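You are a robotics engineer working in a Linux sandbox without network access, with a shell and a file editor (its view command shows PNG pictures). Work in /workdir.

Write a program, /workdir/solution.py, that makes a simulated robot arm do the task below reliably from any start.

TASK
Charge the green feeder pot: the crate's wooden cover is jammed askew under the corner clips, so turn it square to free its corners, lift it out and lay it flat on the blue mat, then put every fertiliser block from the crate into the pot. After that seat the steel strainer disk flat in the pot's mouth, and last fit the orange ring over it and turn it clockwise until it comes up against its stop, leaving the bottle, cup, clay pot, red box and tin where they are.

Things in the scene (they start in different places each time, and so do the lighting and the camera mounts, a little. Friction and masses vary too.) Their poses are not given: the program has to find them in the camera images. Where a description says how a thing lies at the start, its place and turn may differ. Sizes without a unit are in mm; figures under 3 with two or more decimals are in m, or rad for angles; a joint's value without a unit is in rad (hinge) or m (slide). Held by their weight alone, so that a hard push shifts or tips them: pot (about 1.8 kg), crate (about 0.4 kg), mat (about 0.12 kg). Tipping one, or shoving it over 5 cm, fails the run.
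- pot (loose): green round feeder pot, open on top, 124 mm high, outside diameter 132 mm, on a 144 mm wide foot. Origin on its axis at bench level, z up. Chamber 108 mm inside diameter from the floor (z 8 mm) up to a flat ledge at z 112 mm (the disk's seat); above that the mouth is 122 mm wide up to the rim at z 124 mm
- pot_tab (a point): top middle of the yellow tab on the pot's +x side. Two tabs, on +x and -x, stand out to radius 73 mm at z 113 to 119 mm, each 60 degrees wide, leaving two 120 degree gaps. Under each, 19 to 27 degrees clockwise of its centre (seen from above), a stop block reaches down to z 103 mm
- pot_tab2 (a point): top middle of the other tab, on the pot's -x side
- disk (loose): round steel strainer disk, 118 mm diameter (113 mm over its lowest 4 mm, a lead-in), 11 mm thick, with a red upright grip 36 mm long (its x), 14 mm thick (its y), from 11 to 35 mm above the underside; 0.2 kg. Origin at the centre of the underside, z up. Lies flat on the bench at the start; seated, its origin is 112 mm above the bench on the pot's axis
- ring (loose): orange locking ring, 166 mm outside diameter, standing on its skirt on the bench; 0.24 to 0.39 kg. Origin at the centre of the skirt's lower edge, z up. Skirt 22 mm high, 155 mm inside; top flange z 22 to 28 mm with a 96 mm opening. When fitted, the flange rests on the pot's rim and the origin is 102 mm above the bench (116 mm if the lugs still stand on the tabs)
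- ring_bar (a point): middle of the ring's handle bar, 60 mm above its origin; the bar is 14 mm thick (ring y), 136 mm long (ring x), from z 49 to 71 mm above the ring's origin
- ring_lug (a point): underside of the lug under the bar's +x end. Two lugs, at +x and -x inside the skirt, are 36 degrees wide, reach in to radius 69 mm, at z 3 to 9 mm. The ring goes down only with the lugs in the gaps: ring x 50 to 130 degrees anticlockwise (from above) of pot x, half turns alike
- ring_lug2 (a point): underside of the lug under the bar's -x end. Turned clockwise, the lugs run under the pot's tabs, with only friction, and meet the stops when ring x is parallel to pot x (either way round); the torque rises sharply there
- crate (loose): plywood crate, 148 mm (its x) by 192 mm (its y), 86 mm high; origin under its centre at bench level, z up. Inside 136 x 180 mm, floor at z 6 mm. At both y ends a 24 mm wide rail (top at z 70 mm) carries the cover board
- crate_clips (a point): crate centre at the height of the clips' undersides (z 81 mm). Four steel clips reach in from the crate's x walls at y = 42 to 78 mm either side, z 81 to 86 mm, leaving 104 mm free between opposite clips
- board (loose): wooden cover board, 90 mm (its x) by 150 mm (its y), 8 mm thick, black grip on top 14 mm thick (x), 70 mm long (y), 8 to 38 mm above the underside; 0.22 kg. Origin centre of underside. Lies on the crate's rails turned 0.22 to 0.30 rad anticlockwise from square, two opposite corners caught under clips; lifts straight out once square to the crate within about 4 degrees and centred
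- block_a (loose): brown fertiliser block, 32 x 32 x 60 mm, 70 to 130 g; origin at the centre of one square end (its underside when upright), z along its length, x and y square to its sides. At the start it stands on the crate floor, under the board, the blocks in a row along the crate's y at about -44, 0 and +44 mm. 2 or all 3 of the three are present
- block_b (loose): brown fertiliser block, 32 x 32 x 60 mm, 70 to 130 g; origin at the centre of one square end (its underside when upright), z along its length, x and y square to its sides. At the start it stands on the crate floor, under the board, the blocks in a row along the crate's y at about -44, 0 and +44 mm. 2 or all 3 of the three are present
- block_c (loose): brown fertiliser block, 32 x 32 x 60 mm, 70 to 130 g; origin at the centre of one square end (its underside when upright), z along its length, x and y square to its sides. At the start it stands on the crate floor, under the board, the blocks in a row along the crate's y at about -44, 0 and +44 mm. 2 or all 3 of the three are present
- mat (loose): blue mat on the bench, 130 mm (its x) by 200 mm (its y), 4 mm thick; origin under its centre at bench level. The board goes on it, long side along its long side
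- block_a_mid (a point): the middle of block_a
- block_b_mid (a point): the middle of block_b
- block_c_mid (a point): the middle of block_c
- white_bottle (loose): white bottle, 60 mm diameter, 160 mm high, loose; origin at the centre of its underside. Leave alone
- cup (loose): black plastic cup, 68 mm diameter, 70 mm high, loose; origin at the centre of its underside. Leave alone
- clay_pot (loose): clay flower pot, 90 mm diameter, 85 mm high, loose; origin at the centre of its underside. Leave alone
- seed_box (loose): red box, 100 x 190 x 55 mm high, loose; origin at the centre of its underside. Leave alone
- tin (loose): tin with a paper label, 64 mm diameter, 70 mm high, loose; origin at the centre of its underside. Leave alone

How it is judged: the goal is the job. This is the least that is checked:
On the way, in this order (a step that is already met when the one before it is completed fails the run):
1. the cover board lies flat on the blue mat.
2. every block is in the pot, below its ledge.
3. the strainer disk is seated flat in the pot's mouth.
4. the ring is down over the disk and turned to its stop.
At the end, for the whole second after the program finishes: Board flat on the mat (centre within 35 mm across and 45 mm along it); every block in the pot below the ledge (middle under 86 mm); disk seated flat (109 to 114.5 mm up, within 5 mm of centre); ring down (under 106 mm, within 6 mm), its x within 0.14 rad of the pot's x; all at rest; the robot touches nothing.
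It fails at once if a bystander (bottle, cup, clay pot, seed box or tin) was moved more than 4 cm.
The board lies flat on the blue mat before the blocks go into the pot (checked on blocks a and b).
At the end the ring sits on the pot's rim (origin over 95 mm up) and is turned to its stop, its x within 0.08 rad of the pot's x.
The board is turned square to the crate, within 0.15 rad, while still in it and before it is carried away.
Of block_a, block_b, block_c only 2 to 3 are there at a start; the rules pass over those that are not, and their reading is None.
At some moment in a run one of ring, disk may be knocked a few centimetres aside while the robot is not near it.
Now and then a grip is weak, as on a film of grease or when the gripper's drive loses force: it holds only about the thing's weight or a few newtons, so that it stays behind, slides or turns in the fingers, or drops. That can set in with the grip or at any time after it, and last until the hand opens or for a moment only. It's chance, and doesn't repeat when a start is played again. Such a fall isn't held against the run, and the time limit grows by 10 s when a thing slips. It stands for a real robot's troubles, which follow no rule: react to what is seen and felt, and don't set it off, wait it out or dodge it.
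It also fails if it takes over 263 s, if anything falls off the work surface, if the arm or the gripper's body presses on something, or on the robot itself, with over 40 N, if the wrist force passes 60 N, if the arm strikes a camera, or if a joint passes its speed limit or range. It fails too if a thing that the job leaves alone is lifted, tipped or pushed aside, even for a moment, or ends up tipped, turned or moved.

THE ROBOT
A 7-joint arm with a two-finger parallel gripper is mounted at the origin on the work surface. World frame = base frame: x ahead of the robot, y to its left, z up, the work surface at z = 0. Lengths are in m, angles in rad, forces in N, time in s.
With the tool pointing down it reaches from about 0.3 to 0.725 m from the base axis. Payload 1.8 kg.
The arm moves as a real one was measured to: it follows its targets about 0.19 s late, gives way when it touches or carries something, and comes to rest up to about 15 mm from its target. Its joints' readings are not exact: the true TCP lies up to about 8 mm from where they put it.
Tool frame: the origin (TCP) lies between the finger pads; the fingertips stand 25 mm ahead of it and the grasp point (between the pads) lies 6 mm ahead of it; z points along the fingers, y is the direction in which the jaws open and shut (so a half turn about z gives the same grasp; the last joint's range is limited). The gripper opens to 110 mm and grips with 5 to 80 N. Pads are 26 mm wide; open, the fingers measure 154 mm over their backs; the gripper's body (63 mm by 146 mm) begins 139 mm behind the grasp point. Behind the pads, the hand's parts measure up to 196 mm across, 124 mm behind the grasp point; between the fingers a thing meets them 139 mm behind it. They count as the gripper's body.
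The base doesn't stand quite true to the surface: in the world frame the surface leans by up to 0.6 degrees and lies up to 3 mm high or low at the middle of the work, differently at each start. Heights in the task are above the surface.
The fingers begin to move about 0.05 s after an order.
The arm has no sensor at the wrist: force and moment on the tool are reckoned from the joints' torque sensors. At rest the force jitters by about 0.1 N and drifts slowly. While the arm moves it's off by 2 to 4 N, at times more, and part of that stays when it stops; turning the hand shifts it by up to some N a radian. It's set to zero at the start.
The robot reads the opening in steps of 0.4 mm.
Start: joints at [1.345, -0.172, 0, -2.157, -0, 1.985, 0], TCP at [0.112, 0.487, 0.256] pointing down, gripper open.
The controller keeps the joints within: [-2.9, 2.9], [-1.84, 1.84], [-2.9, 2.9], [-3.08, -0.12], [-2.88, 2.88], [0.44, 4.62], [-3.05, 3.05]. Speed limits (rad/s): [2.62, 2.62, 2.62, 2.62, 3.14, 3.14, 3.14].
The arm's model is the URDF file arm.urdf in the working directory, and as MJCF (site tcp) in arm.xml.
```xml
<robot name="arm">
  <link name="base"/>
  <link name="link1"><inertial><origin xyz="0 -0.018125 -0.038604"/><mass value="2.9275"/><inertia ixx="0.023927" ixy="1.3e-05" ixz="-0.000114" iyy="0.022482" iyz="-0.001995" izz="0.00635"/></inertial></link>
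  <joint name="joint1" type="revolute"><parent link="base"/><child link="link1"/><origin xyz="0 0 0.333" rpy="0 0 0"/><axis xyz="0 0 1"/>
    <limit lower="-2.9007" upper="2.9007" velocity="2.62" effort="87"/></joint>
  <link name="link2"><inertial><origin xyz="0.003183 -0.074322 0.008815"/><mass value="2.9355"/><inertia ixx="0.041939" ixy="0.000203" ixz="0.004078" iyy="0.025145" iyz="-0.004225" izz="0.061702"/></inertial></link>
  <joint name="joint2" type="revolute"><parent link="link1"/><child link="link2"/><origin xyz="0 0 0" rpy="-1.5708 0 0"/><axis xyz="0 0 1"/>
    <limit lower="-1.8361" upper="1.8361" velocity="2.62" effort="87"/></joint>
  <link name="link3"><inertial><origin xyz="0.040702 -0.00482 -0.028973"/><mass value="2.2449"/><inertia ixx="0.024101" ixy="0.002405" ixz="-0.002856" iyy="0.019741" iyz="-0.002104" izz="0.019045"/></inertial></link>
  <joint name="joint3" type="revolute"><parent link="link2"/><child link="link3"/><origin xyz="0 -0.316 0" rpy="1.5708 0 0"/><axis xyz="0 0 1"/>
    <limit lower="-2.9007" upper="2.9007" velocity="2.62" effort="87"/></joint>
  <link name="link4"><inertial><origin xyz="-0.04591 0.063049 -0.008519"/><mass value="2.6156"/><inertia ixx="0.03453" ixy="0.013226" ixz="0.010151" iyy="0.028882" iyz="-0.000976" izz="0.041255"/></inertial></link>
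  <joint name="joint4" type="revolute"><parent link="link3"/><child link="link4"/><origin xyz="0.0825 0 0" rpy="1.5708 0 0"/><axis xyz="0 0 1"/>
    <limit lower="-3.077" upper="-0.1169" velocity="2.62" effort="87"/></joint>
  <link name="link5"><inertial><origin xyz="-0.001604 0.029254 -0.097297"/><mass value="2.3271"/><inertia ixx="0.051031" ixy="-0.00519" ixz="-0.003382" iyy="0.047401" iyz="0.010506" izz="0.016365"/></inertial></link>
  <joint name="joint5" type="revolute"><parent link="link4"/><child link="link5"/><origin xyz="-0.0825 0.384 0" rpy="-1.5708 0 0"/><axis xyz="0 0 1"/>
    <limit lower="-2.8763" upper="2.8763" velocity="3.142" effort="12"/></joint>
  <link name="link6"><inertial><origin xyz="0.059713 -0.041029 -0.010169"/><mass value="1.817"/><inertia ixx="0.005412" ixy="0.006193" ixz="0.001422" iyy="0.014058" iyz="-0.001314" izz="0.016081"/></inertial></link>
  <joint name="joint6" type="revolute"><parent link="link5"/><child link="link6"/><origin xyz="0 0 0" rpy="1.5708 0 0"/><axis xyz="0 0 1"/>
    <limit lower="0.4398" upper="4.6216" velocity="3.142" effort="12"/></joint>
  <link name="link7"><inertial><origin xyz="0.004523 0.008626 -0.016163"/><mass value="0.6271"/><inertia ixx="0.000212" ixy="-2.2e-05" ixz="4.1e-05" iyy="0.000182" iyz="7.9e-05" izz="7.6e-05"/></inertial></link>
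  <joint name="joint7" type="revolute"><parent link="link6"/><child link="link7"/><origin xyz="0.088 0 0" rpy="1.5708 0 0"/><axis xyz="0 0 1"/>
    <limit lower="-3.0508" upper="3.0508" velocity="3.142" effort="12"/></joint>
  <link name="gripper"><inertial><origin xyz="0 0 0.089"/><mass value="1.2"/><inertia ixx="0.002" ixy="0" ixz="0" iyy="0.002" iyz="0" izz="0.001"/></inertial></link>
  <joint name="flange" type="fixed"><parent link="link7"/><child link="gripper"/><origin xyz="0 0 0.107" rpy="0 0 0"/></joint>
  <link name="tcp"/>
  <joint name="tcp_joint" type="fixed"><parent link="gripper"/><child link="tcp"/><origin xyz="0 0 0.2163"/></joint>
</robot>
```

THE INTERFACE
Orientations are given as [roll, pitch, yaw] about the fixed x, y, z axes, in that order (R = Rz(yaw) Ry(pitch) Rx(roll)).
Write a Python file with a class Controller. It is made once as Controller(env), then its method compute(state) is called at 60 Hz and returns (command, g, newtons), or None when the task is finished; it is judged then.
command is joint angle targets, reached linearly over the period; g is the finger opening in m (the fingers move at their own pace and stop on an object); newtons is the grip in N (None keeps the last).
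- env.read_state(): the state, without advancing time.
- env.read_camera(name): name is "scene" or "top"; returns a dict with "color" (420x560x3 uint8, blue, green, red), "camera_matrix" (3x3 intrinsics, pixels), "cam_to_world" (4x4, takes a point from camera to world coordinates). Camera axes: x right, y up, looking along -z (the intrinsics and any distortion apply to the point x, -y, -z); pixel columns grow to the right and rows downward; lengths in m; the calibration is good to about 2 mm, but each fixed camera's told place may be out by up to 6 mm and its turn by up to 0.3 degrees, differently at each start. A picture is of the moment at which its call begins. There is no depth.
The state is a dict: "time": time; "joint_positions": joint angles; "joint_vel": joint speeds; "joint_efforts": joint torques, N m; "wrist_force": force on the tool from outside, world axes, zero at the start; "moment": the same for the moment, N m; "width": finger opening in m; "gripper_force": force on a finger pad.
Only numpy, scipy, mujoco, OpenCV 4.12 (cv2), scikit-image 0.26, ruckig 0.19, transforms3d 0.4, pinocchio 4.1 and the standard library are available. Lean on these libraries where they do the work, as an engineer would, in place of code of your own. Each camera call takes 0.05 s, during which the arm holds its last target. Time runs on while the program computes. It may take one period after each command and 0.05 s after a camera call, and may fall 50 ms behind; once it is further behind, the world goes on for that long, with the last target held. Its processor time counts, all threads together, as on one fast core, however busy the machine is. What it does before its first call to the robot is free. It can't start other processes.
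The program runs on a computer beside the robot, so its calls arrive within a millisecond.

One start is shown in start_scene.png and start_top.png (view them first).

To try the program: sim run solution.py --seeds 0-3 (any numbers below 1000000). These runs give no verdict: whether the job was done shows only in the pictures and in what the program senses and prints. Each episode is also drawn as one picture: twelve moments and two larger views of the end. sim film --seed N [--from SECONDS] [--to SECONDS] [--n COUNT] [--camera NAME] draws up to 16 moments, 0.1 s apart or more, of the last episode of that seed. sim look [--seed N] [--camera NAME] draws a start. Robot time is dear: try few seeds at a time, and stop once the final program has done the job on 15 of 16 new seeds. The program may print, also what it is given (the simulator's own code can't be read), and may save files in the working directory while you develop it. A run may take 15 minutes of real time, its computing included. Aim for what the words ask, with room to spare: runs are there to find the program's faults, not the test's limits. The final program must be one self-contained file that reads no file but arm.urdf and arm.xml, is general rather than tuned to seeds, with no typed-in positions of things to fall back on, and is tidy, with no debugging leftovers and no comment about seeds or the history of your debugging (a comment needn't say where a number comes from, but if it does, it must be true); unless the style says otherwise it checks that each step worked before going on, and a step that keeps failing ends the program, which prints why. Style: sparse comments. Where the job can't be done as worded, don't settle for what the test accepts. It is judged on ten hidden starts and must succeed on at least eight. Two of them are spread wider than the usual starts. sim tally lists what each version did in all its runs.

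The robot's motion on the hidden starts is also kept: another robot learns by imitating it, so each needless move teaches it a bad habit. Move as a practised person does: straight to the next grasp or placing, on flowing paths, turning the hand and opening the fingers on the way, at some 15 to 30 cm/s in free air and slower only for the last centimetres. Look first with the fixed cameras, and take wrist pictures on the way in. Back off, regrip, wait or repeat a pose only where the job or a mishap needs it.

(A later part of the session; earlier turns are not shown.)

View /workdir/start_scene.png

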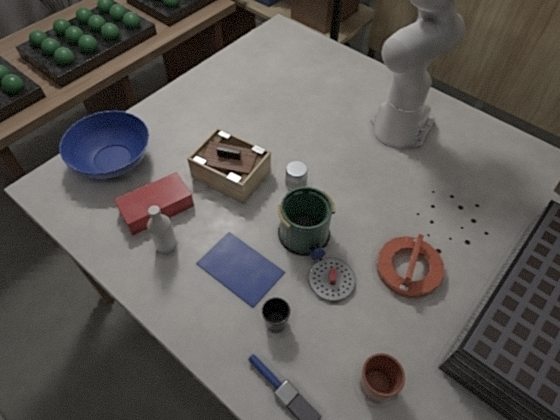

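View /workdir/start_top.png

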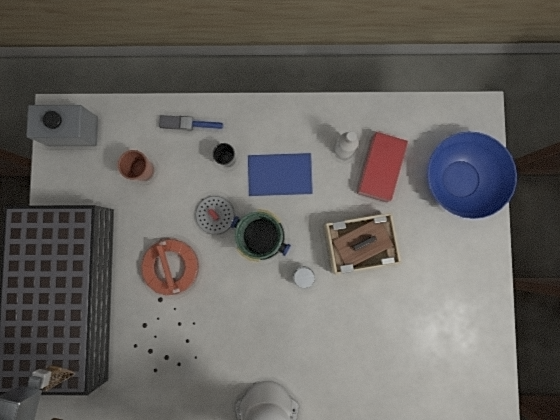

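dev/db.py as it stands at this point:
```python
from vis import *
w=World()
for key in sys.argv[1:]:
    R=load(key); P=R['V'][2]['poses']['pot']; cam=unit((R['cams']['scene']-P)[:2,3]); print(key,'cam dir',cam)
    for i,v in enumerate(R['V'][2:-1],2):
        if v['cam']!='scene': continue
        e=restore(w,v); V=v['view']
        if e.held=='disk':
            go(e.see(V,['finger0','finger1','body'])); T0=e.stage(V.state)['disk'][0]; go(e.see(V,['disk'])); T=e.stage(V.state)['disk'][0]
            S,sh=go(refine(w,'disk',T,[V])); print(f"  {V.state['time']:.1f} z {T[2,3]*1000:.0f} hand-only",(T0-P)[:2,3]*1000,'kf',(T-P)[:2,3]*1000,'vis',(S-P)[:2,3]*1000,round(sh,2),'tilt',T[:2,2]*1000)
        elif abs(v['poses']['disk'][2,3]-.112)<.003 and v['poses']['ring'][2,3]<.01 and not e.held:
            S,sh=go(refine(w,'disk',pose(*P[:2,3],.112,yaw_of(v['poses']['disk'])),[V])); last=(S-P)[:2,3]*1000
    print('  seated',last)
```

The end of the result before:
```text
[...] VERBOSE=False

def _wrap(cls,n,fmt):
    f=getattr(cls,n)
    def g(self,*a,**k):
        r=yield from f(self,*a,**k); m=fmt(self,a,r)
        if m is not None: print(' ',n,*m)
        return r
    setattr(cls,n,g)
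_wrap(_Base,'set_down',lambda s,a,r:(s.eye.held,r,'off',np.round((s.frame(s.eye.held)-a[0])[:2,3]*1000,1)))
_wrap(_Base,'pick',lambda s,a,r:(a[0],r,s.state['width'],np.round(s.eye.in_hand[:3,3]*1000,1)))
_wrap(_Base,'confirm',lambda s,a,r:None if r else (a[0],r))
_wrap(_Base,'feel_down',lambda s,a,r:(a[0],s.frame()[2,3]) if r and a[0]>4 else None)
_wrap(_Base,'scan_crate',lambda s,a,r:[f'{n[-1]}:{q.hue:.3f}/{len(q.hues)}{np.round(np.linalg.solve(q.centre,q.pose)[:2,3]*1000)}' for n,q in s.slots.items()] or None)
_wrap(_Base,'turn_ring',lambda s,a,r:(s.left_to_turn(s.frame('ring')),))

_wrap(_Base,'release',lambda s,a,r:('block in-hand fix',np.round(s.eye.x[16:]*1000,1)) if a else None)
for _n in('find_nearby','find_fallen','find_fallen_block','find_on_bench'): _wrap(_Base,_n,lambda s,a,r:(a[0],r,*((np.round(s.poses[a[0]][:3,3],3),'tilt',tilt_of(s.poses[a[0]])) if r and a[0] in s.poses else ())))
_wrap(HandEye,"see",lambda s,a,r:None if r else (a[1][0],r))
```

```bash
cd /workdir/dev && ls -t ../data/run_*.pkl | head -20; python db.py 485198 492860 493713 475057 474609 449272 493318 2>&1 | cut -c1-170; sed -n 186,275p ../solution.py; sed -n 490,506p ../solution.py; sed -n 1373,1408p ../solution.py
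```

```text
../data/run_485198.pkl
../data/run_485299.pkl
../data/run_111b.pkl
../data/run_492860.pkl
../data/run_493713.pkl
../data/run_470404.pkl
../data/run_501600.pkl
../data/run_11b.pkl
../data/run_476659.pkl
../data/run_475057.pkl
../data/run_474578.pkl
../data/run_493318.pkl
../data/run_474609.pkl
../data/run_449272.pkl
../data/run_494268.pkl
../data/run_474283.pkl
../data/run_484414.pkl
../data/run_465858.pkl
Traceback (most recent call last):
  File "/workdir/dev/db.py", line 1, in <module>
    from vis import *
  File "/workdir/dev/vis.py", line 28, in <module>
    KIN=Kinematics()
  File "/workdir/solution.py", line 703, in __init__
    self.model = mujoco.MjModel.from_xml_path('arm.xml')
                 ~~~~~~~~~~~~~~~~~~~~~~~~~~~~^^^^^^^^^^^
ValueError: ParseXML: Error opening file 'arm.xml'


def build_marks():
    tab = np.radians(np.r_[-27:28:4.5, 153:208:4.5])
    rim = np.arange(48) * np.pi / 24
    holes = np.r_[circle(46, 20), circle(34, 14)]
    spigots = [placed(prism(circle(19, 16), 82, 94), (Z, s * X, s * Y), (0, 0, 30)) for s in (-1, 1)]
    wall = prism(circle(65.5), 8, 124)
    clips = [placed(prism(rectangle(20, 36), 81, 86), shift=(x, y, 0)) for x in (-62, 62) for y in (-60, 60)]
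    reddish = ('finger', 'ring', 'board', 'block', 'grip')
    warm = (*reddish, 'crate')
    return {
        'mat': [edges('blue', .15, prism(rectangle(130, 200), 0, 4, 10))],
        'crate': [edges('warm', .05, prism(rectangle(148, 192), 0, 86, 9), lost_against=warm),
                  edges('bright', .12, hole(rectangle(136, 180), 86)),
                  edges('cool', .05, *clips, part='clip', lost_against=('none',), fine=False)],
        'board': [edges('red', .04, prism(rectangle(90, 150), 0, 8), lost_against=reddish),
                  edges('cool', .06, prism(rectangle(14, 70), 8, 38, 5), part='handle', lost_against=('handle',))],
        'pot': [edges('dark', .2, wall[wall[:, 0, 2] > 20], prism(circle(72), 0, 8), lost_against=('pot',),
                      creases=False),
                lines('bright', .04, polar(63.5, rim), 124, polar(1, rim + np.pi / 2), coarse=False),
                edges('blue', .1, *spigots, part='spigot', lost_against=('mat',), creases=False),
                lines('yellow', .02, polar(69.5, tab), 119, polar(1, tab + np.pi / 2), part='tab', fine=False)],
        'disk': [lines('dark', .08, np.r_[holes, holes], 11, np.repeat(np.eye(2), len(holes), 0)),
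                 edges('red', .1, prism(rectangle(36, 14), 11, 35, 4), part='grip', lost_against=warm, fine=False)],
        'ring': [edges('warm', .15, prism(circle(84.6, 16), 0, 28, 8), hole(circle(48, 16), 28),
                       prism(rectangle(136, 13), 50, 71, 6), lost_against=warm)],
        'block': [edges('brown', .04, prism(rectangle(30.5, 30.5), -29.3, 29.3, 5), lost_against=('block', 'finger'))],
        'box': [edges('red', .12, prism(rectangle(100, 190), 0, 55, 10))],
        'tin': [edges('cool', .1, prism(circle(32, 24), 0, 70, 8))],
        'body': [edges('cool', .1, prism(rectangle(46, 143), 160, 231, 7), coarse=False)],
        'finger': [edges('warm', .06, placed(prism(FINGER, -11.8, 11.8, 5), (Y, Z, X)), lost_against=warm)],
    }


def box(size, centre, turn=0.0):
    return dict(type=mujoco.mjtGeom.mjGEOM_BOX, size=np.array(size) / 2 * MM, pos=np.array(centre) * MM,
                quat=(np.cos(turn / 2), 0, 0, np.sin(turn / 2)))


def cylinder(radius, z0, z1):
    return dict(type=mujoco.mjtGeom.mjGEOM_CYLINDER, size=np.array([radius, (z1 - z0) / 2, 0]) * MM,
                pos=Z * (z0 + z1) / 2 * MM)


def capsule(radius, a, b):
    return dict(type=mujoco.mjtGeom.mjGEOM_CAPSULE, size=(radius * MM, 0, 0), fromto=np.r_[a, b] * MM)


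def tube(inner, outer, z0, z1, angles=np.arange(16) * np.pi / 8):
    size = outer - inner, 2 * outer * np.tan(np.pi / 16), z1 - z0
    return [box(size, (*polar((inner + outer) / 2, a), (z0 + z1) / 2), a) for a in angles]


def build_solids():
    """Rough solids by body and part, for lines of sight and clearances."""
    sides = (-1, 1)
    finger = {'finger': [box((24, (t0 + t1) / 2, h1 - h0), (0, (t0 + t1) / 4, (h0 + h1) / 2))
                         for (t0, h0), (t1, h1) in zip(FINGER[1:-2], FINGER[2:-1])],
              'arm': [box((30, 43, 55), (0, 21.5, 128))]}
    block = {'block': [box((32, 32, 60), (0, 0, 0))]}
    return {
        'link2': {'arm': [capsule(80, (0, 0, 0), (0, -316, 0))]},
        'link3': {'arm': [capsule(75, (82, 60, 0), (82, -60, 0))]},
        'link4': {'arm': [capsule(70, (0, 0, 0), (-82, 130, 0))]},
        'link5': {'arm': [capsule(62, (0, 0, -250), (0, 70, -60)), capsule(60, (0, 80, 0), (0, 0, 0))]},
        'link6': {'arm': [capsule(55, (0, 0, 0), (88, 0, 0))]},
        'link7': {'arm': [cylinder(50, -85, 107), box((60, 66, 36), (42, 42, 82), np.pi / 4)]},
        'body': {'body': [box((48, 144, 72), (0, 0, 194))]},
        'finger0': finger, 'finger1': finger,
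        'mat': {'mat': [box((130, 200, 4), (0, 0, 2))]},
        'crate': {'crate': [box((148, 192, 6), (0, 0, 3))]
                  + [box((6, 192, 86), (71 * s, 0, 43)) for s in sides]
                  + [box((148, 6, 86), (0, 93 * s, 43)) for s in sides]
                  + [box((136, 24, 10), (0, 78 * s, 65)) for s in sides],
                  'clip': [box((20, 36, 5.4), (62 * s, 60 * t, 83.5)) for s in sides for t in sides]},
        'board': {'board': [box((90, 150, 8), (0, 0, 4))], 'handle': [box((14, 70, 30), (0, 0, 23))]},
        'pot': {'pot': [cylinder(72, 0, 8)] + tube(54, 65, 8, 112) + tube(61, 65, 112, 124),
                'tab': tube(66, 73, 113, 119, np.radians([-18, 0, 18, 162, 180, 198])),
                'spigot': [box((38, 12, 38), (0, 88 * s, 30)) for s in sides]
                + [box((28, 16, 28), (0, 74 * s, 30)) for s in sides]},
        'disk': {'disk': [cylinder(59, 0, 11)], 'grip': [box((36, 14, 24), (0, 0, 23))]},
        'ring': {'ring': tube(48, 82.5, 22, 28) + tube(77.5, 82.5, 0, 22) + [box((136, 14, 22), (0, 0, 60))]
                 + [box((14, 14, 22), (61 * s, 0, 39)) for s in sides]},
        'box': {'box': [box((100, 190, 55), (0, 0, 27.5))]},
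        'tin': {'tin': [cylinder(32, 0, 70)]},
        'block0': block, 'block1': block, 'block2': block,
    }




def refine(world, name, T, views, spread=FLAT):
    """Pose near T that best fits the pictures, and the share of marks matched."""
    B = twists_about(T[:3, 3]) * spread
    start, x, share = T, np.zeros(6), 0.0
    for reach, fine in ((3, False), (2, True)):
        sightings = sight(world, name, T, views, fine)
        for _ in range(3):
            H, g, share = normal_equations(sightings, T, reach)
            x += np.linalg.solve(B.T @ H @ B + np.eye(6), B.T @ g - x)
            T = displaced(start, B @ x)
        yield BUSY
    return T, share


def search(world, name, trials, views, shifts, fine=False):
    def recover(self, name, thorough):
        """Stop; unless the thing is still held, open the hand and find it, nearby first."""
        kind, pot, was = kind_of(name), self.poses['pot'], self.poses[name]
        last = self.frame(name) if self.eye.held else was
        self.arm.brake()
        self.arm.gains = Arm.YIELDING
        yield from self.until(lambda: self.arm.idle)
        yield from self.wait(.1)
        self.relax()
        if self.eye.held and self.gripping(name):
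            if self.weak() and self.unmoved():
                self.arm.gains, self.arm.load = Arm.FIRM, 0.0
                self.arm.move(.06, z=self.arm.goal[2] + (was - self.frame(name))[2, 3])
                yield from self.settle()
                yield from self.release(HOLDS[kind].thickness + 6 * MM)
            else:
                yield from self.settle()
            return
        self.eye.held, self.arm.load = None, 0.0
        into_pot = kind == 'block' and apart(last, pot) < 36 * MM and last[2, 3] < RIM + 10 * MM
        self.opening, self.force = LOOSE_ON_BLOCK if into_pot else HOLDS[kind].opening, 15
        yield from self.wait(.25)
        self.arm.gains = Arm.FIRM
        if into_pot:
            self.note_in_pot(name, last)
            return
        self.arm.move(BRISK, z=max(self.arm.goal[2], was[2, 3] + HOLDS[kind].frame[2, 3] + 40 * MM))
        yield from self.until(lambda: self.arm.idle)
        if thorough or not (yield from self.find_nearby(name, was, last)):
            yield from self.hunt(name, last)
        if name in self.poses and kind == 'block' and name not in self.strays:
            self.slots.pop(name, None)
            self.strays.append(name)

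    def find_nearby(self, name, was, last):
        """Look where the thing lay before, in its seat if it was over that, and on the open bench."""
```

```bash
cd /workdir && python dev/db.py 485198 492860 493713 475057 474609 449272 493318 485299 470404 501600 2>&1 | cut -c1-170; cat dev/vis.py dev/pl.py dev/pr3.py
```

```text
485198 cam dir [0.855 0.519]
  39.0 z 181 hand-only [110.125 128.462] kf [110.222 129.161] vis [110.258 129.333] 0.94 tilt [7.359 3.499]
  39.7 z 177 hand-only [8.659 8.456] kf [8.572 8.308] vis [8.216 7.986] 0.95 tilt [8.963 3.117]
  41.0 z 119 hand-only [ 1.451 -1.287] kf [ 1.394 -1.588] vis [ 0.971 -2.63 ] 0.95 tilt [-6.444  1.908]
  41.6 z 130 hand-only [-0.018 -1.786] kf [-0.067 -1.862] vis [-0.28  -2.078] 0.95 tilt [-2.087  2.46 ]
  42.5 z 120 hand-only [ 1.478 -1.386] kf [ 1.476 -1.523] vis [ 1.26  -2.066] 0.93 tilt [-3.554  2.741]
  43.1 z 131 hand-only [ 0.402 -1.514] kf [ 0.365 -1.518] vis [ 0.205 -1.577] 0.95 tilt [-1.329  2.906]
  44.1 z 119 hand-only [3.196 0.326] kf [3.224 0.239] vis [ 3.241 -0.167] 0.93 tilt [-1.285  3.471]
  47.5 z 125 hand-only [ 0.613 -1.472] kf [ 0.292 -2.738] vis [ 0.101 -4.046] 0.94 tilt [-70.205  45.515]
  47.8 z 170 hand-only [ 0.236 -8.1  ] kf [ 0.029 -8.573] vis [-0.406 -9.411] 0.94 tilt [-42.227  42.041]
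  48.0 z 144 hand-only [-3.213 -4.788] kf [-3.217 -5.032] vis [-3.305 -5.687] 0.95 tilt [10.959 15.779]
  48.5 z 159 hand-only [ 2.213 -1.556] kf [ 2.29  -1.695] vis [ 2.454 -2.169] 0.93 tilt [-0.054  5.54 ]
  seated [ 1.919 -0.718]
492860 cam dir [0.803 0.596]
  37.8 z 183 hand-only [-42.466 172.521] kf [-42.281 173.226] vis [-42.569 174.695] 0.88 tilt [1.492 3.358]
  38.4 z 178 hand-only [-1.964 11.368] kf [-2.17  11.063] vis [-2.513 10.593] 0.92 tilt [-4.002  4.909]
  39.7 z 118 hand-only [ 0.376 -0.406] kf [ 0.67  -0.707] vis [ 1.174 -1.998] 0.92 tilt [-2.673  4.91 ]
  40.3 z 130 hand-only [ 0.174 -0.866] kf [ 0.394 -1.013] vis [ 0.774 -1.597] 0.91 tilt [-0.677  5.027]
  seated [ 0.777 -1.277]
493713 cam dir [0.828 0.56 ]
  44.1 z 181 hand-only [ 84.186 147.709] kf [ 83.832 147.715] vis [ 83.71  147.657] 0.92 tilt [5.621 5.203]
  44.8 z 177 hand-only [5.297 9.523] kf [5.136 9.37 ] vis [4.89  9.178] 0.95 tilt [8.595 4.801]
  seated [-1.569  1.111]
475057 cam dir [0.813 0.582]
  54.3 z 182 hand-only [ 15.827 175.585] kf [ 15.108 175.19 ] vis [ 14.824 174.916] 0.94 tilt [5.262 3.099]
  59.2 z 160 hand-only [  8.571 134.288] kf [  7.961 133.91 ] vis [  7.731 133.61 ] 0.93 tilt [-0.906  0.008]
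  59.8 z 179 hand-only [ 0.358 12.277] kf [ 0.299 12.133] vis [ 0.196 11.919] 0.95 tilt [1.53  0.371]
  seated [ 0.183 -0.856]
474609 cam dir [0.775 0.632]
  34.4 z 180 hand-only [ 60.289 164.989] kf [ 59.83  165.543] vis [ 59.672 165.729] 0.95 tilt [8.816 5.072]
  35.1 z 169 hand-only [0.793 3.823] kf [0.893 3.943] vis [1.08  4.068] 0.95 tilt [1.05  1.906]
  seated [ 1.314 -0.767]
449272 cam dir [0.848 0.529]
  32.0 z 183 hand-only [-53.95  164.669] kf [-54.187 165.578] vis [-54.369 166.049] 0.94 tilt [0.334 3.894]
  32.8 z 169 hand-only [-0.305  1.311] kf [-0.497  1.464] vis [-0.719  1.621] 0.91 tilt [-2.818  4.973]
  seated [ 1.114 -0.542]
493318 cam dir [0.79  0.614]
  33.6 z 179 hand-only [ 50.802 160.684] kf [ 51.09  161.849] vis [ 51.223 162.214] 0.94 tilt [3.691 2.725]
  34.4 z 169 hand-only [0.569 3.541] kf [0.332 3.499] vis [0.022 3.425] 0.94 tilt [6.73  3.944]
  seated [ 0.769 -0.563]
485299 cam dir [0.817 0.576]
  37.6 z 180 hand-only [ 56.143 155.606] kf [ 55.725 156.718] vis [ 55.626 157.023] 0.93 tilt [2.449 2.621]
  38.2 z 178 hand-only [ 3.576 10.311] kf [ 3.684 10.161] vis [ 3.731 10.015] 0.92 tilt [5.45  3.091]
  seated [ 0.1   -0.871]
470404 cam dir [0.789 0.614]
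  60.9 z 181 hand-only [-59.534 166.481] kf [-59.591 167.869] vis [-59.417 168.343] 0.95 tilt [-1.649  2.553]
  61.6 z 166 hand-only [-3.725 10.88 ] kf [-3.179 10.652] vis [-2.544 10.829] 0.93 tilt [-5.811  4.195]
  seated [ 0.21  -1.506]
501600 cam dir [0.82  0.573]
  62.2 z 182 hand-only [-84.221 154.843] kf [-84.809 155.183] vis [-85.027 155.296] 0.91 tilt [ 1.747 -0.729]
  62.8 z 178 hand-only [-5.055 10.127] kf [-5.055 10.127] vis [-3.655 11.74 ] 0.56 tilt [-3.556 -3.066]
  seated [-0.539  2.26 ]
import sys,pickle,time; sys.path.insert(0,'/workdir')
from solution import *
np.set_printoptions(precision=3,suppress=True,linewidth=200)
def overlay(world,name,T,view,S=90,out=400,sg=None):
    c=np.round(view.project(T[:3,3]+[0,0,{'pot':.06,'crate':.04,'ring':.03,'finger0':.05}.get(name,0)])[0])+.5; k=out/S
    im=cv2.resize(cv2.convertScaleAbs(cv2.getRectSubPix(view.raw,(S,S),tuple(map(float,c))),alpha=1.3),(out,out),interpolation=cv2.INTER_CUBIC)
    for s,TT in (sg or [(s,T) for s in sight(world,name,T,[view],True)]):
        uv,_=s.pixels(TT); off,w,_=s.offsets(TT,2)
        for p,n,o,ww in zip(uv,s.across,off,w):
            f=lambda p:tuple(np.int32(((p-c)*k+out/2-.5)*16))
            cv2.circle(im,f(p),20,(0,255,0) if ww>.1 else (0,0,255),-1,cv2.LINE_AA,4)
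            if ww>.1: cv2.line(im,f(p),f(p+n*o*2),(0,255,255),1,cv2.LINE_AA,4)
    return im
def tile(fn,ims,n=4):
    ims=ims+[ims[0]*0]*(-len(ims)%n); cv2.imwrite(fn,np.vstack([np.hstack(ims[i:i+n]) for i in range(0,len(ims),n)]))
def go(g):
    try:
        while True: next(g)
    except StopIteration as e: return e.value
def load(key):
    R=pickle.load(open(f'/workdir/data/run_{key}.pkl','rb'))
    for v in R['V']: v['view']=View(dict(color=v['raw'],camera_matrix=v['K']),R['cams'][v['cam']],v['state'])
    return R
def restore(w,v):
    for n in list(w.poses): w.forget(n)
    for n,T in v['poses'].items(): w.put(n,T)
    e=HandEye(KIN,w,np.zeros(6)); e.x,e.P,e.held,e.grip=[a.copy() if hasattr(a,'copy') else a for a in v['eye']]; e.place=e.frames(v['state'])['body'][0][:3,3]; e.stage(v['state']); return e
KIN=Kinematics()
from vis import *; from plot import plot
R=pickle.load(open(f'data/run_{sys.argv[1]}.pkl','rb')); L=R['L']
if len(sys.argv)>2: L=[l for l in L if float(sys.argv[2])<=l['time']<=float(sys.argv[3])]
g=lambda k:np.array([l[k] for l in L]); t=g('time'); H=g('hand')
plot('/tmp/pl.png',t,[('z',H[:,2,3]),('vel',np.gradient(H[:,:3,3],t,axis=0)),('yaw',np.c_[np.unwrap([yaw_of(h) for h in H]),g('plan')[:,3]]),('miss',g('miss')[:,:3]*1000),('rmiss',g('miss')[:,3:]*1000),('F',g('wrist_force')),('Mz',g('moment')[:,2]),('w',np.c_[g('width'),g('gripper_force')/1000,g('firm')*.01]),('cpu',np.minimum(g('cpu'),.1))],H=150)
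from vis import *
w=World()
SP=np.array([1,1,10,100,100,300])*MM
for key in sys.argv[1:]:
    R=load(key); P=R['V'][2]['poses']['pot']; n=0; print(key)
    for i,v in enumerate(R['V'][2:],2):
        t=v['state']['time']; nx=R['V'][i+1]['poses'] if i+1<len(R['V']) else R['poses']
        if v['cam']!='scene' or v['eye'][2]: continue
        for name,h in(('disk',.112),('ring',.102)):
            if abs(nx[name][2,3]-h)<.003 and (name=='ring' or (nx['ring'][2,3]<.01 and n<3)):
                restore(w,v); T=pose(*P[:2,3],h,yaw_of(nx[name])); n+=1
                for _ in range(2): T,sh=go(refine(w,name,T,[v['view']],SP))
                s=f"  {t:.1f} {name} {((T-P)[:3,3]*1000).round(1)} tilt {tilt_of(T):.3f} share {sh:.2f} n {count_marks(sight(w,name,T,[v['view']],True))}"
                if name=='ring':
                    sc,Q=go(search(w,'pot',spun(P,step=.06),[v['view']],np.zeros((1,3)))); Q,sh=go(refine(w,'pot',Q,[v['view']])); k=sum(len(x.local) for x in sight(w,'pot',Q,[v['view']],True) if x.marks.part=='spigot')
                    s+=f" | pot turned {nearest(yaw_of(Q)-yaw_of(P),0):.3f} moved {apart(P,Q)*1000:.1f} sc {sc:.2f} {sh:.2f} spig {k} left {nearest(yaw_of(T)-yaw_of(Q),1):.3f}"
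                print(s)
    L=[l for l in R['L'][-420:] if l['g']==0 and l['firm']==0]; print('  Mz',np.array([np.mean([l['moment'][2] for l in L[k:k+8]]) for k in range(0,len(L),8)]).round(2))
```

```bash
cd /workdir && sed -n 733,852p solution.py; cat > dev/dc.py <<'E'
from vis import *
R=load(sys.argv[1]); P=R['V'][2]['poses']['pot']; t0,t1=map(float,sys.argv[2:4])
for l in R['L'][::5]:
    if t0<=l['time']<=t1: print(f"{l['time']:.2f}",((l['hand']-P)[:3,3]*1000).round(1),((l['plan'][:3]-P[:3,3])*1000).round(1),'F',l['wrist_force'].round(1),'M',l['moment'].round(2),'v',(l['joint_vel']*100).round(0))
E
python dev/dc.py 485198 39.3 43.2
```

```text
        return q


def coordinates(H):
    """Hand pose as (x, y, z, yaw, pitch, roll), the yaw taken within a half turn of the arm's direction."""
    yaw = nearest(np.arctan2(H[1, 0], H[0, 0]), azimuth(H), 2 * np.pi)
    return np.array([*H[:3, 3], yaw, -np.arcsin(H[2, 0]), np.arctan2(H[2, 1], H[2, 2])])


@dataclass
class Stroke:
    """One smooth move in the hand's coordinates; strokes that overlap in time add up."""
    start: float
    duration: float
    ramp: float
    change: np.ndarray
    bow: np.ndarray

    @property
    def end(self):
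        return self.start + self.duration

    def at(self, t):
        def ramped(u):
            r = min(max(u, 0), self.ramp)
            return (r - self.ramp / np.pi * np.sin(np.pi * r / self.ramp)) / 2 + max(u - self.ramp, 0)
        cruise, elapsed = self.duration - self.ramp, min(t - self.start, self.duration)
        s = (ramped(elapsed) - ramped(elapsed - cruise)) / cruise
        return self.change * s + self.bow * 4 * s * (1 - s)


class Arm:
    """Follows the planned strokes, making up for the servo's lag, friction and sag."""
    AXES = ('x', 'y', 'z', 'yaw', 'pitch', 'roll')
    LEVERS = np.array([1, 1, 1, .18, .4, .4])
    ACCELERATION = .85
    INNER_RADIUS = .38
    LIMITS = np.array([(-2.9, -1.84, -2.9, -3.08, -2.88, .44, -3.05), (2.9, 1.84, 2.9, -.12, 2.88, 4.62, 3.05)])
    JOINT_STIFFNESS, JOINT_DAMPING = np.diag([40., 30, 50, 25, 35, 25, 10]), np.diag([4., 6, 5, 5, 3, 2, 1])
    FLANGE_STIFFNESS, FLANGE_DAMPING = np.diag([400.] * 3 + [15.] * 3), np.diag([37.] * 3 + [2.] * 3)
    FRICTION = np.array([.75, 1.2, .4, 1, .4, .55, .42])
    SERVO_LAG = .048
    EASY_SPEEDS = np.array([1, .85, .85, .9, 1.1, 1.2, 1.8])
    FIRM, SLIDING, YIELDING = np.array([600., 600, 600, 20, 20, 25]), np.array([600., 600, 0, 0, 0, 25]), np.zeros(6)

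    def __init__(self, kinematics, state, errors):
        self.kin, self.stamp, self.time, self.dt = kinematics, state['time'], 0.0, DT
        self.q, self.speed = state['joint_positions'].copy(), np.zeros(7)
        self.expected = np.array([self.q, self.q])
        self.errors = np.array([errors, errors])
        self.settled = coordinates(kinematics.hand(self.q, errors))
        self.strokes, self.pace, self.plan_speed = [], np.ones(2)[:, None], np.zeros((2, 7))
        self.trim, self.feedback, self.miss = np.zeros(7), np.zeros(7), np.zeros(6)
        self.gains, self.load = self.FIRM, 0.0

    @property
    def goal(self):
        return self.settled + sum(s.change for s in self.strokes)

    @property
    def idle(self):
        return not self.strokes

    def planned(self, later=0.0):
        return self.settled + sum(s.at(self.time + later) for s in self.strokes)

    def move(self, speed, **targets):
        """Add a stroke that starts now and brings the goal to the given values."""
        goal = self.goal
        change = np.array([targets.get(axis, g) for axis, g in zip(self.AXES, goal)]) - goal
        middle, bow = goal[:2] + change[:2] / 2, np.zeros(6)
        if np.linalg.norm(change[:2]) > .3:
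            bow[:2] = unit(middle) * max(self.INNER_RADIUS - np.linalg.norm(middle), 0)
        length = max(np.linalg.norm(change[:3]), np.abs(change * self.LEVERS).max())
        rate = self.ACCELERATION * 2 / np.pi
        ramp = max(min(speed / rate, np.sqrt(length / rate)), .22)
        self.strokes.append(Stroke(self.time, max(length / speed, ramp) + ramp, ramp, change, bow))
        return self.strokes[-1]

    def brake(self):
        now, velocity = self.planned(), (self.planned(1e-3) - self.planned()) / 1e-3
        seconds = max(np.abs(velocity * self.LEVERS).max() / self.ACCELERATION, .05)
        self.settled = now - velocity * seconds / 2
        self.strokes = [Stroke(self.time - seconds, 2 * seconds, seconds, velocity * seconds, np.zeros(6))]

    def slow_for(self, speed, dt):
        """Slow the plan's clock where it would drive a joint faster than the servo follows well."""
        smooth(self.plan_speed, speed, dt, .04)
        soon = np.abs(speed + 4 * (self.plan_speed[0] - self.plan_speed[1]))
        smooth(self.pace, 1 / np.clip((soon / self.EASY_SPEEDS).max(), 1, 4), dt, .1)

    def command(self, state, errors, ahead):
        """Joint targets for this period; `ahead` leads them when they are about to be held."""
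        dt = np.clip(state['time'] - self.stamp, DT, 4 * DT)
        pace = self.pace[1, 0]
        self.stamp, self.time = state['time'], self.time + pace * dt
        self.settled = self.settled + sum(s.change for s in self.strokes if s.end < self.time)
        self.strokes = [s for s in self.strokes if s.end >= self.time]
        smooth(self.errors, errors, dt, .09)
        step = self.kin.solve(pose(*self.planned()), self.q, self.errors[1]) - self.q
        speed = step / max(dt, np.abs(step).max() / 2.3)
        q, acceleration = self.q + speed * dt, (speed - self.speed) * 2 / (dt + self.dt)
        self.slow_for(speed / pace, dt)
        smooth(self.expected, (q + self.q) / 2, dt, self.SERVO_LAG)
        self.q, self.speed, self.dt = q, speed, dt

        tip = self.kin.jacobian(self.kin.hand(q, self.errors[1])[:3, 3])
        flange = self.kin.jacobian(self.kin.data.xpos[-1])
        K = self.JOINT_STIFFNESS + flange.T @ self.FLANGE_STIFFNESS @ flange
        D = self.JOINT_DAMPING + flange.T @ self.FLANGE_DAMPING @ flange
        lag = self.expected[1] - state['joint_positions']
        lag_rate = (self.expected[0] - self.expected[1]) / self.SERVO_LAG - state['joint_vel']
        self.miss = tip @ lag
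        firm = self.gains.all()
        pull = tip.T @ (self.gains * self.miss) + 5 * firm * lag
        self.trim = np.clip(self.trim + 3.5 * DT * pull, -5, 5)
        self.feedback = .42 * pull + .085 * K @ lag_rate if self.gains.any() else .8 * self.feedback
        friction = self.FRICTION * np.tanh(speed / .02 + .7 * firm * np.tanh(lag / .002))
        torque = D @ speed + self.kin.inertia(acceleration) + friction + tip[2] * self.load + self.trim + self.feedback
        return np.clip(q + ahead * speed + np.linalg.solve(K, torque), self.LIMITS[0] + .02, self.LIMITS[1] - .02)
39.30 [ 69.   78.  198.1] [ 53.   59.5 197. ] F [-0.7  0.8 -1.3] M [ 0.09 -0.12  0.08] v [-27. -60.  -0. -80.  -0.  19. -28.]
39.38 [ 54.5  60.7 197.4] [ 39.   42.9 197. ] F [ 1.7  1.4 -0.7] M [ 0.07 -0.05 -0.16] v [-30. -61.  -1. -77.  -0.  12. -30.]
39.47 [ 40.2  43.3 197.3] [ 25.5  27.  197. ] F [-0.5  0.5 -1.4] M [-0.08 -0.05  0.01] v [-31. -61.  -1. -74.   0.  14. -32.]
39.55 [ 26.8  27.1 197.5] [ 14.3  13.9 195.4] F [-0.1 -1.4 -0.3] M [-0.05  0.01 -0.02] v [-29. -55.  -0. -65.  -0.  11. -30.]
39.63 [ 14.9  13.9 196.5] [  6.6   4.9 188.8] F [-0.4 -1.4  0.3] M [-0.21  0.11 -0.04] v [-23. -41.  -0. -55.  -0.  16. -24.]
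39.77 [  2.9   1.5 184.1] [  1.5  -1.1 170.7] F [0.4 0.1 0.7] M [-0.03  0.04 -0.1 ] v [ -9.  -6.  -0. -47.  -0.  44. -11.]
39.85 [ -1.3  -1.5 171.1] [  1.2  -1.5 161.1] F [-0.7  0.8 -2.5] M [-0.15  0.17 -0.08] v [ -2.   8.   0. -30.  -0.  35.  -2.]
39.93 [ -1.4  -1.8 161.6] [  1.2  -1.4 156.3] F [-1.3 -0.6 -3.4] M [0.01 0.07 0.09] v [ -0.   9.  -0. -13.  -0.  33.   0.]
40.02 [  1.4  -1.6 158.1] [  1.2  -1.4 153.9] F [-0.6  1.1 -1.2] M [ 0.07 -0.14  0.07] v [-0.  1. -0. -5. -0. 14. -0.]
40.10 [  1.5  -1.6 156.8] [  1.2  -1.4 151.6] F [-1.2  1.9  1. ] M [0.12 0.   0.06] v [ 0.  1.  0. -5.  0.  5.  0.]
40.18 [  1.   -1.7 153.9] [  1.2  -1.4 149.3] F [-1.   1.2  0.8] M [0.12 0.03 0.04] v [-0.  4. -0. -8. -0. 12.  0.]
40.27 [  0.5  -1.8 150.3] [  1.2  -1.4 146.9] F [ 0.5  1.4 -0.1] M [ 0.1  -0.   -0.09] v [ 0.  5. -0. -5. -0.  8. -0.]
40.35 [  0.2  -1.8 147.2] [  1.2  -1.4 144.6] F [0.3 1.5 1.2] M [ 0.21  0.08 -0.07] v [-0.  5.  0. -3.  0.  8. -0.]
40.43 [  0.8  -1.8 144.8] [  1.2  -1.4 142.3] F [0.7 0.9 0.4] M [ 0.12  0.01 -0.07] v [ 0.  4. -0. -3.  0.  9. -0.]
40.52 [  1.1  -1.8 142.5] [  1.2  -1.4 139.9] F [ 0.8  0.8 -1.3] M [-0.01 -0.05 -0.08] v [-0.  4. -0. -3. -0.  6.  0.]
40.60 [  1.   -1.8 140.2] [  1.2  -1.4 137.6] F [ 1.4  0.4 -0.5] M [ 0.06 -0.   -0.13] v [ 0.  4.  0. -3.  0.  7.  0.]
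40.68 [  1.1  -1.8 137.8] [  1.2  -1.4 135.3] F [-0.6  0.5 -0.6] M [ 0.04 -0.01  0.05] v [ 0.  4.  0. -3.  0.  7.  0.]
40.77 [  1.4  -1.8 136.1] [  1.2  -1.4 132.9] F [-2.7  1.5  3.4] M [0.15 0.29 0.13] v [-0.  2.  0.  0. -0.  3.  0.]
40.85 [  1.8  -1.7 135.9] [  1.2  -1.4 131.3] F [-2.6  1.5  4.4] M [0.06 0.37 0.11] v [-0. -0.  0. -1.  0.  2.  0.]
40.93 [  1.9  -1.7 135.6] [  1.2  -1.4 131.3] F [-3.   2.9  4. ] M [0.3  0.49 0.08] v [ 0. -0. -0. -0. -0.  0.  0.]
41.07 [  1.8  -1.9 135.6] [  1.2  -1.4 131.3] F [-2.3  2.1  2.7] M [0.33 0.17 0.11] v [ 0.  0. -0. -0.  0.  0. -0.]
41.15 [  1.8  -1.9 135.6] [  1.2  -1.4 131.8] F [-2.5  2.2  2.6] M [0.35 0.14 0.14] v [-0. -0.  0. -0. -0. -0.  0.]
41.23 [  1.8  -1.9 135.6] [  1.2  -1.4 134.8] F [-2.4  2.1  2.4] M [0.32 0.14 0.13] v [ 0.  0. -0. -0. -0.  0.  0.]
41.32 [  1.7  -1.9 136.4] [  1.2  -1.4 139.7] F [-0.5  1.3 -0.7] M [ 0.11 -0.24  0.09] v [-0. -4. -0.  2. -0. -7.  0.]
41.40 [  0.2  -2.1 138.4] [  1.2  -1.4 144.7] F [ 0.1  0.3 -2. ] M [-0.09 -0.06 -0.02] v [  0.  -5.   0.   3.   0. -15.   0.]
41.48 [ -1.   -2.2 140.9] [  1.2  -1.4 149.3] F [ 1.3  0.4 -3.9] M [-0.21  0.   -0.15] v [ -0.  -5.  -0.   5.  -0. -10.  -0.]
41.57 [ -0.1  -2.1 144.7] [  1.2  -1.4 151.4] F [-0.4 -1.5 -2.8] M [-0.16 -0.08  0.06] v [ 0. -5.  0.  8.  0. -9.  0.]
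41.70 [  1.7  -1.9 148.8] [  1.2  -1.4 150.7] F [-0.8  1.4 -2.2] M [-0.14 -0.1   0.03] v [ 0.  0.  0.  2. -0. -0.  0.]
41.78 [  1.7  -1.9 148.8] [  1.2  -1.4 148.6] F [-0.1  1.4 -2.8] M [-0.14 -0.15 -0.02] v [-0.  1.  0. -0.  0. -0.  0.]
41.87 [  1.4  -2.  147.9] [  1.2  -1.3 146.3] F [-1.   1.9 -2.8] M [-0.16 -0.07  0.04] v [ 0.  3.  0. -1.  0.  2. -0.]
41.95 [  1.1  -2.  146.2] [  1.2  -1.3 143.9] F [-0.5  1.1 -2. ] M [-0.09 -0.04 -0.  ] v [-0.  3. -0. -3. -0.  6. -0.]
42.03 [  1.1  -2.  144.1] [  1.2  -1.2 141.6] F [ 0.1  0.8 -2.3] M [-0.11 -0.07 -0.04] v [-0.  4. -0. -3. -0.  6.  0.]
42.12 [  1.   -2.  141.8] [  1.2  -1.2 139.3] F [ 0.2  2.2 -1.3] M [-0.02 -0.03 -0.07] v [ 0.  4. -0. -3.  0.  7.  0.]
42.20 [  1.1  -2.1 139.6] [  1.2  -1.2 136.9] F [-1.   0.5 -0.5] M [ 0.07 -0.02  0.07] v [-0.  4. -0. -3.  0.  8.  0.]
42.28 [  1.1  -2.1 137.2] [  1.2  -1.2 134.6] F [-0.7  0.3 -1. ] M [ 0.02 -0.01  0.06] v [ 0.  4.  0. -3.  0.  7.  0.]
42.37 [  1.5  -1.9 135.7] [  1.2  -1.2 132.3] F [-0.8  1.6  2.3] M [-0.14  0.27 -0.06] v [ 0.  1.  1. -0. -0.  3. -0.]
42.45 [  1.9  -1.7 135.5] [  1.2  -1.2 132. ] F [-0.8  1.8  2.9] M [-0.03  0.31 -0.06] v [-0.  0.  0. -2.  0.  3. -0.]
42.53 [  2.   -1.6 135.6] [  1.2  -1.2 132. ] F [-1.   1.6  2. ] M [-0.01  0.29 -0.05] v [ 0.  0. -0. -0. -0. -0. -0.]
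42.67 [  2.   -1.6 135.5] [  1.2  -1.2 132.2] F [-0.6  2.1  1.4] M [-0.04  0.24 -0.06] v [ 0.  0.  0. -0. -0. -0. -0.]
42.75 [  2.   -1.6 135.5] [  1.2  -1.2 134.1] F [-0.5  2.1  1.3] M [-0.13  0.22 -0.08] v [ 0. -0.  0. -0. -0.  0. -0.]
42.83 [  1.9  -1.6 135.9] [  1.2  -1.2 138.4] F [ 0.2  0.9 -1.3] M [-0.21 -0.14 -0.01] v [-0. -3. -0.  0. -0. -4. -0.]
42.92 [  0.8  -1.7 137.9] [  1.2  -1.2 143.5] F [ 0.4  1.1 -1.6] M [ 0.02 -0.02 -0.07] v [ -0.  -6.   0.   3.   0. -14.   0.]
43.00 [ -0.2  -1.8 140.9] [  1.2  -1.2 148.3] F [ 0.1  1.3 -1.5] M [-0.01  0.04 -0.07] v [  0.  -6.   0.   5.   0. -11.   0.]
43.08 [  0.5  -1.7 144.9] [  1.2  -1.2 151. ] F [ 1.  -0.6 -0.6] M [ 0.04 -0.03 -0.07] v [ -0.  -6.  -0.   7.   0. -10.   0.]
```

```bash
cd /workdir && cat > dev/dp.py <<'E'
from vis import *
w=World()
for key in sys.argv[1:]:
    R=load(key); P=R['V'][2]['poses']['pot']; print(key,P[:2,3]); last=P; S=[]
    for v in R['V'][2:]:
        Q=v['poses']['pot']; t=v['state']['time']
        if not np.allclose(Q,last): print(f'  {t:.1f} pot ->',(difference(Q,P)*1000).round(1)[[0,1,5]]); last=Q
        if v['cam']=='scene' and v['poses']['ring'][2,3]<.01 and v['eye'][2] not in('ring',):
            restore(w,v); n=count_marks(sight(w,'pot',P,[v['view']],True)); T,sh=go(refine(w,'pot',P,[v['view']])); d=(difference(T,P)*1000)[[0,1,5]]
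            S.append((t,n,sh,*d))
    S=np.array(S); print('  median',np.median(S,0).round(2)); 
    for r in S:
        if max(abs(r[3]),abs(r[4]))>1.2 or abs(r[5])>50: print('    ',r.round(2))
E
python dev/dp.py 485198 492860 493713 475057 474609 449272 493318 485299 2>&1 | cut -c1-150
```

```text
485198 [0.489 0.055]
  35.6 pot -> [  0.6  -1.  -83.4]
  median [ 32.35 108.     0.6    0.13  -0.23 -37.18]
     [  9.3  120.     0.6    0.33  -0.07 -74.84]
     [  10.55  120.      0.59    0.16   -0.03 -112.27]
     [  10.7   120.      0.58    0.35   -0.23 -113.88]
     [  11.15  120.      0.54    0.24   -0.03 -118.31]
     [  18.55  100.      0.6     0.28   -0.21 -100.6 ]
     [ 34.77  99.     0.61   0.6   -1.01 -83.44]
     [ 35.62 111.     0.6    0.71  -0.11 -79.66]
     [ 39.68  88.     0.63   0.17  -0.53 -50.69]
     [ 40.98 103.     0.56   0.17  -0.76 -56.01]
     [ 42.53 100.     0.55   0.08  -0.59 -53.46]
     [ 45.73 107.     0.51   0.09  -0.72 -57.8 ]
     [ 46.18 107.     0.5    0.06  -0.67 -58.79]
     [ 47.45  95.     0.6    0.09  -1.55 -59.58]
     [ 47.75  91.     0.66  -0.22  -1.63 -37.18]
     [ 48.    89.     0.7   -0.16  -1.75 -38.09]
     [ 48.52  89.     0.68  -0.13  -1.8  -42.1 ]
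     [ 51.05 104.     0.49   0.22  -1.41 -64.72]
     [ 51.17 106.     0.49   0.25  -1.35 -61.69]
     [ 51.75 108.     0.5    0.36  -1.55 -74.82]
     [ 52.57 120.     0.47   0.44  -1.43 -71.71]
492860 [ 0.5   -0.026]
  median [ 21.97 115.     0.67  -0.3    0.1    7.12]
493713 [0.549 0.099]
  median [ 25.05 115.     0.67  -0.22  -0.29  -7.86]
     [ 46.88 103.     0.59  -0.2   -0.45  59.67]
475057 [0.546 0.018]
  median [ 37.08 105.     0.62  -0.17   0.06  -7.91]
474609 [ 0.49  -0.057]
  median [ 22.22 119.     0.6   -0.4   -0.4   -6.85]
     [ 34.35 101.     0.58   0.09  -0.4   89.8 ]
449272 [0.482 0.043]
  median [ 19.34 116.     0.56  -0.31   0.05  -1.07]
493318 [0.611 0.076]
  median [ 20.87 118.     0.62  -0.23  -0.28 -36.56]
     [ 10.37 118.     0.6    0.05  -0.32 -57.57]
485299 [0.497 0.025]
  median [ 19.96 123.     0.6   -0.38  -0.51 -35.99]
     [ 14.28 123.     0.57  -0.47  -0.35 -54.94]
     [ 19.96 123.     0.59  -0.46  -0.49 -56.46]
```

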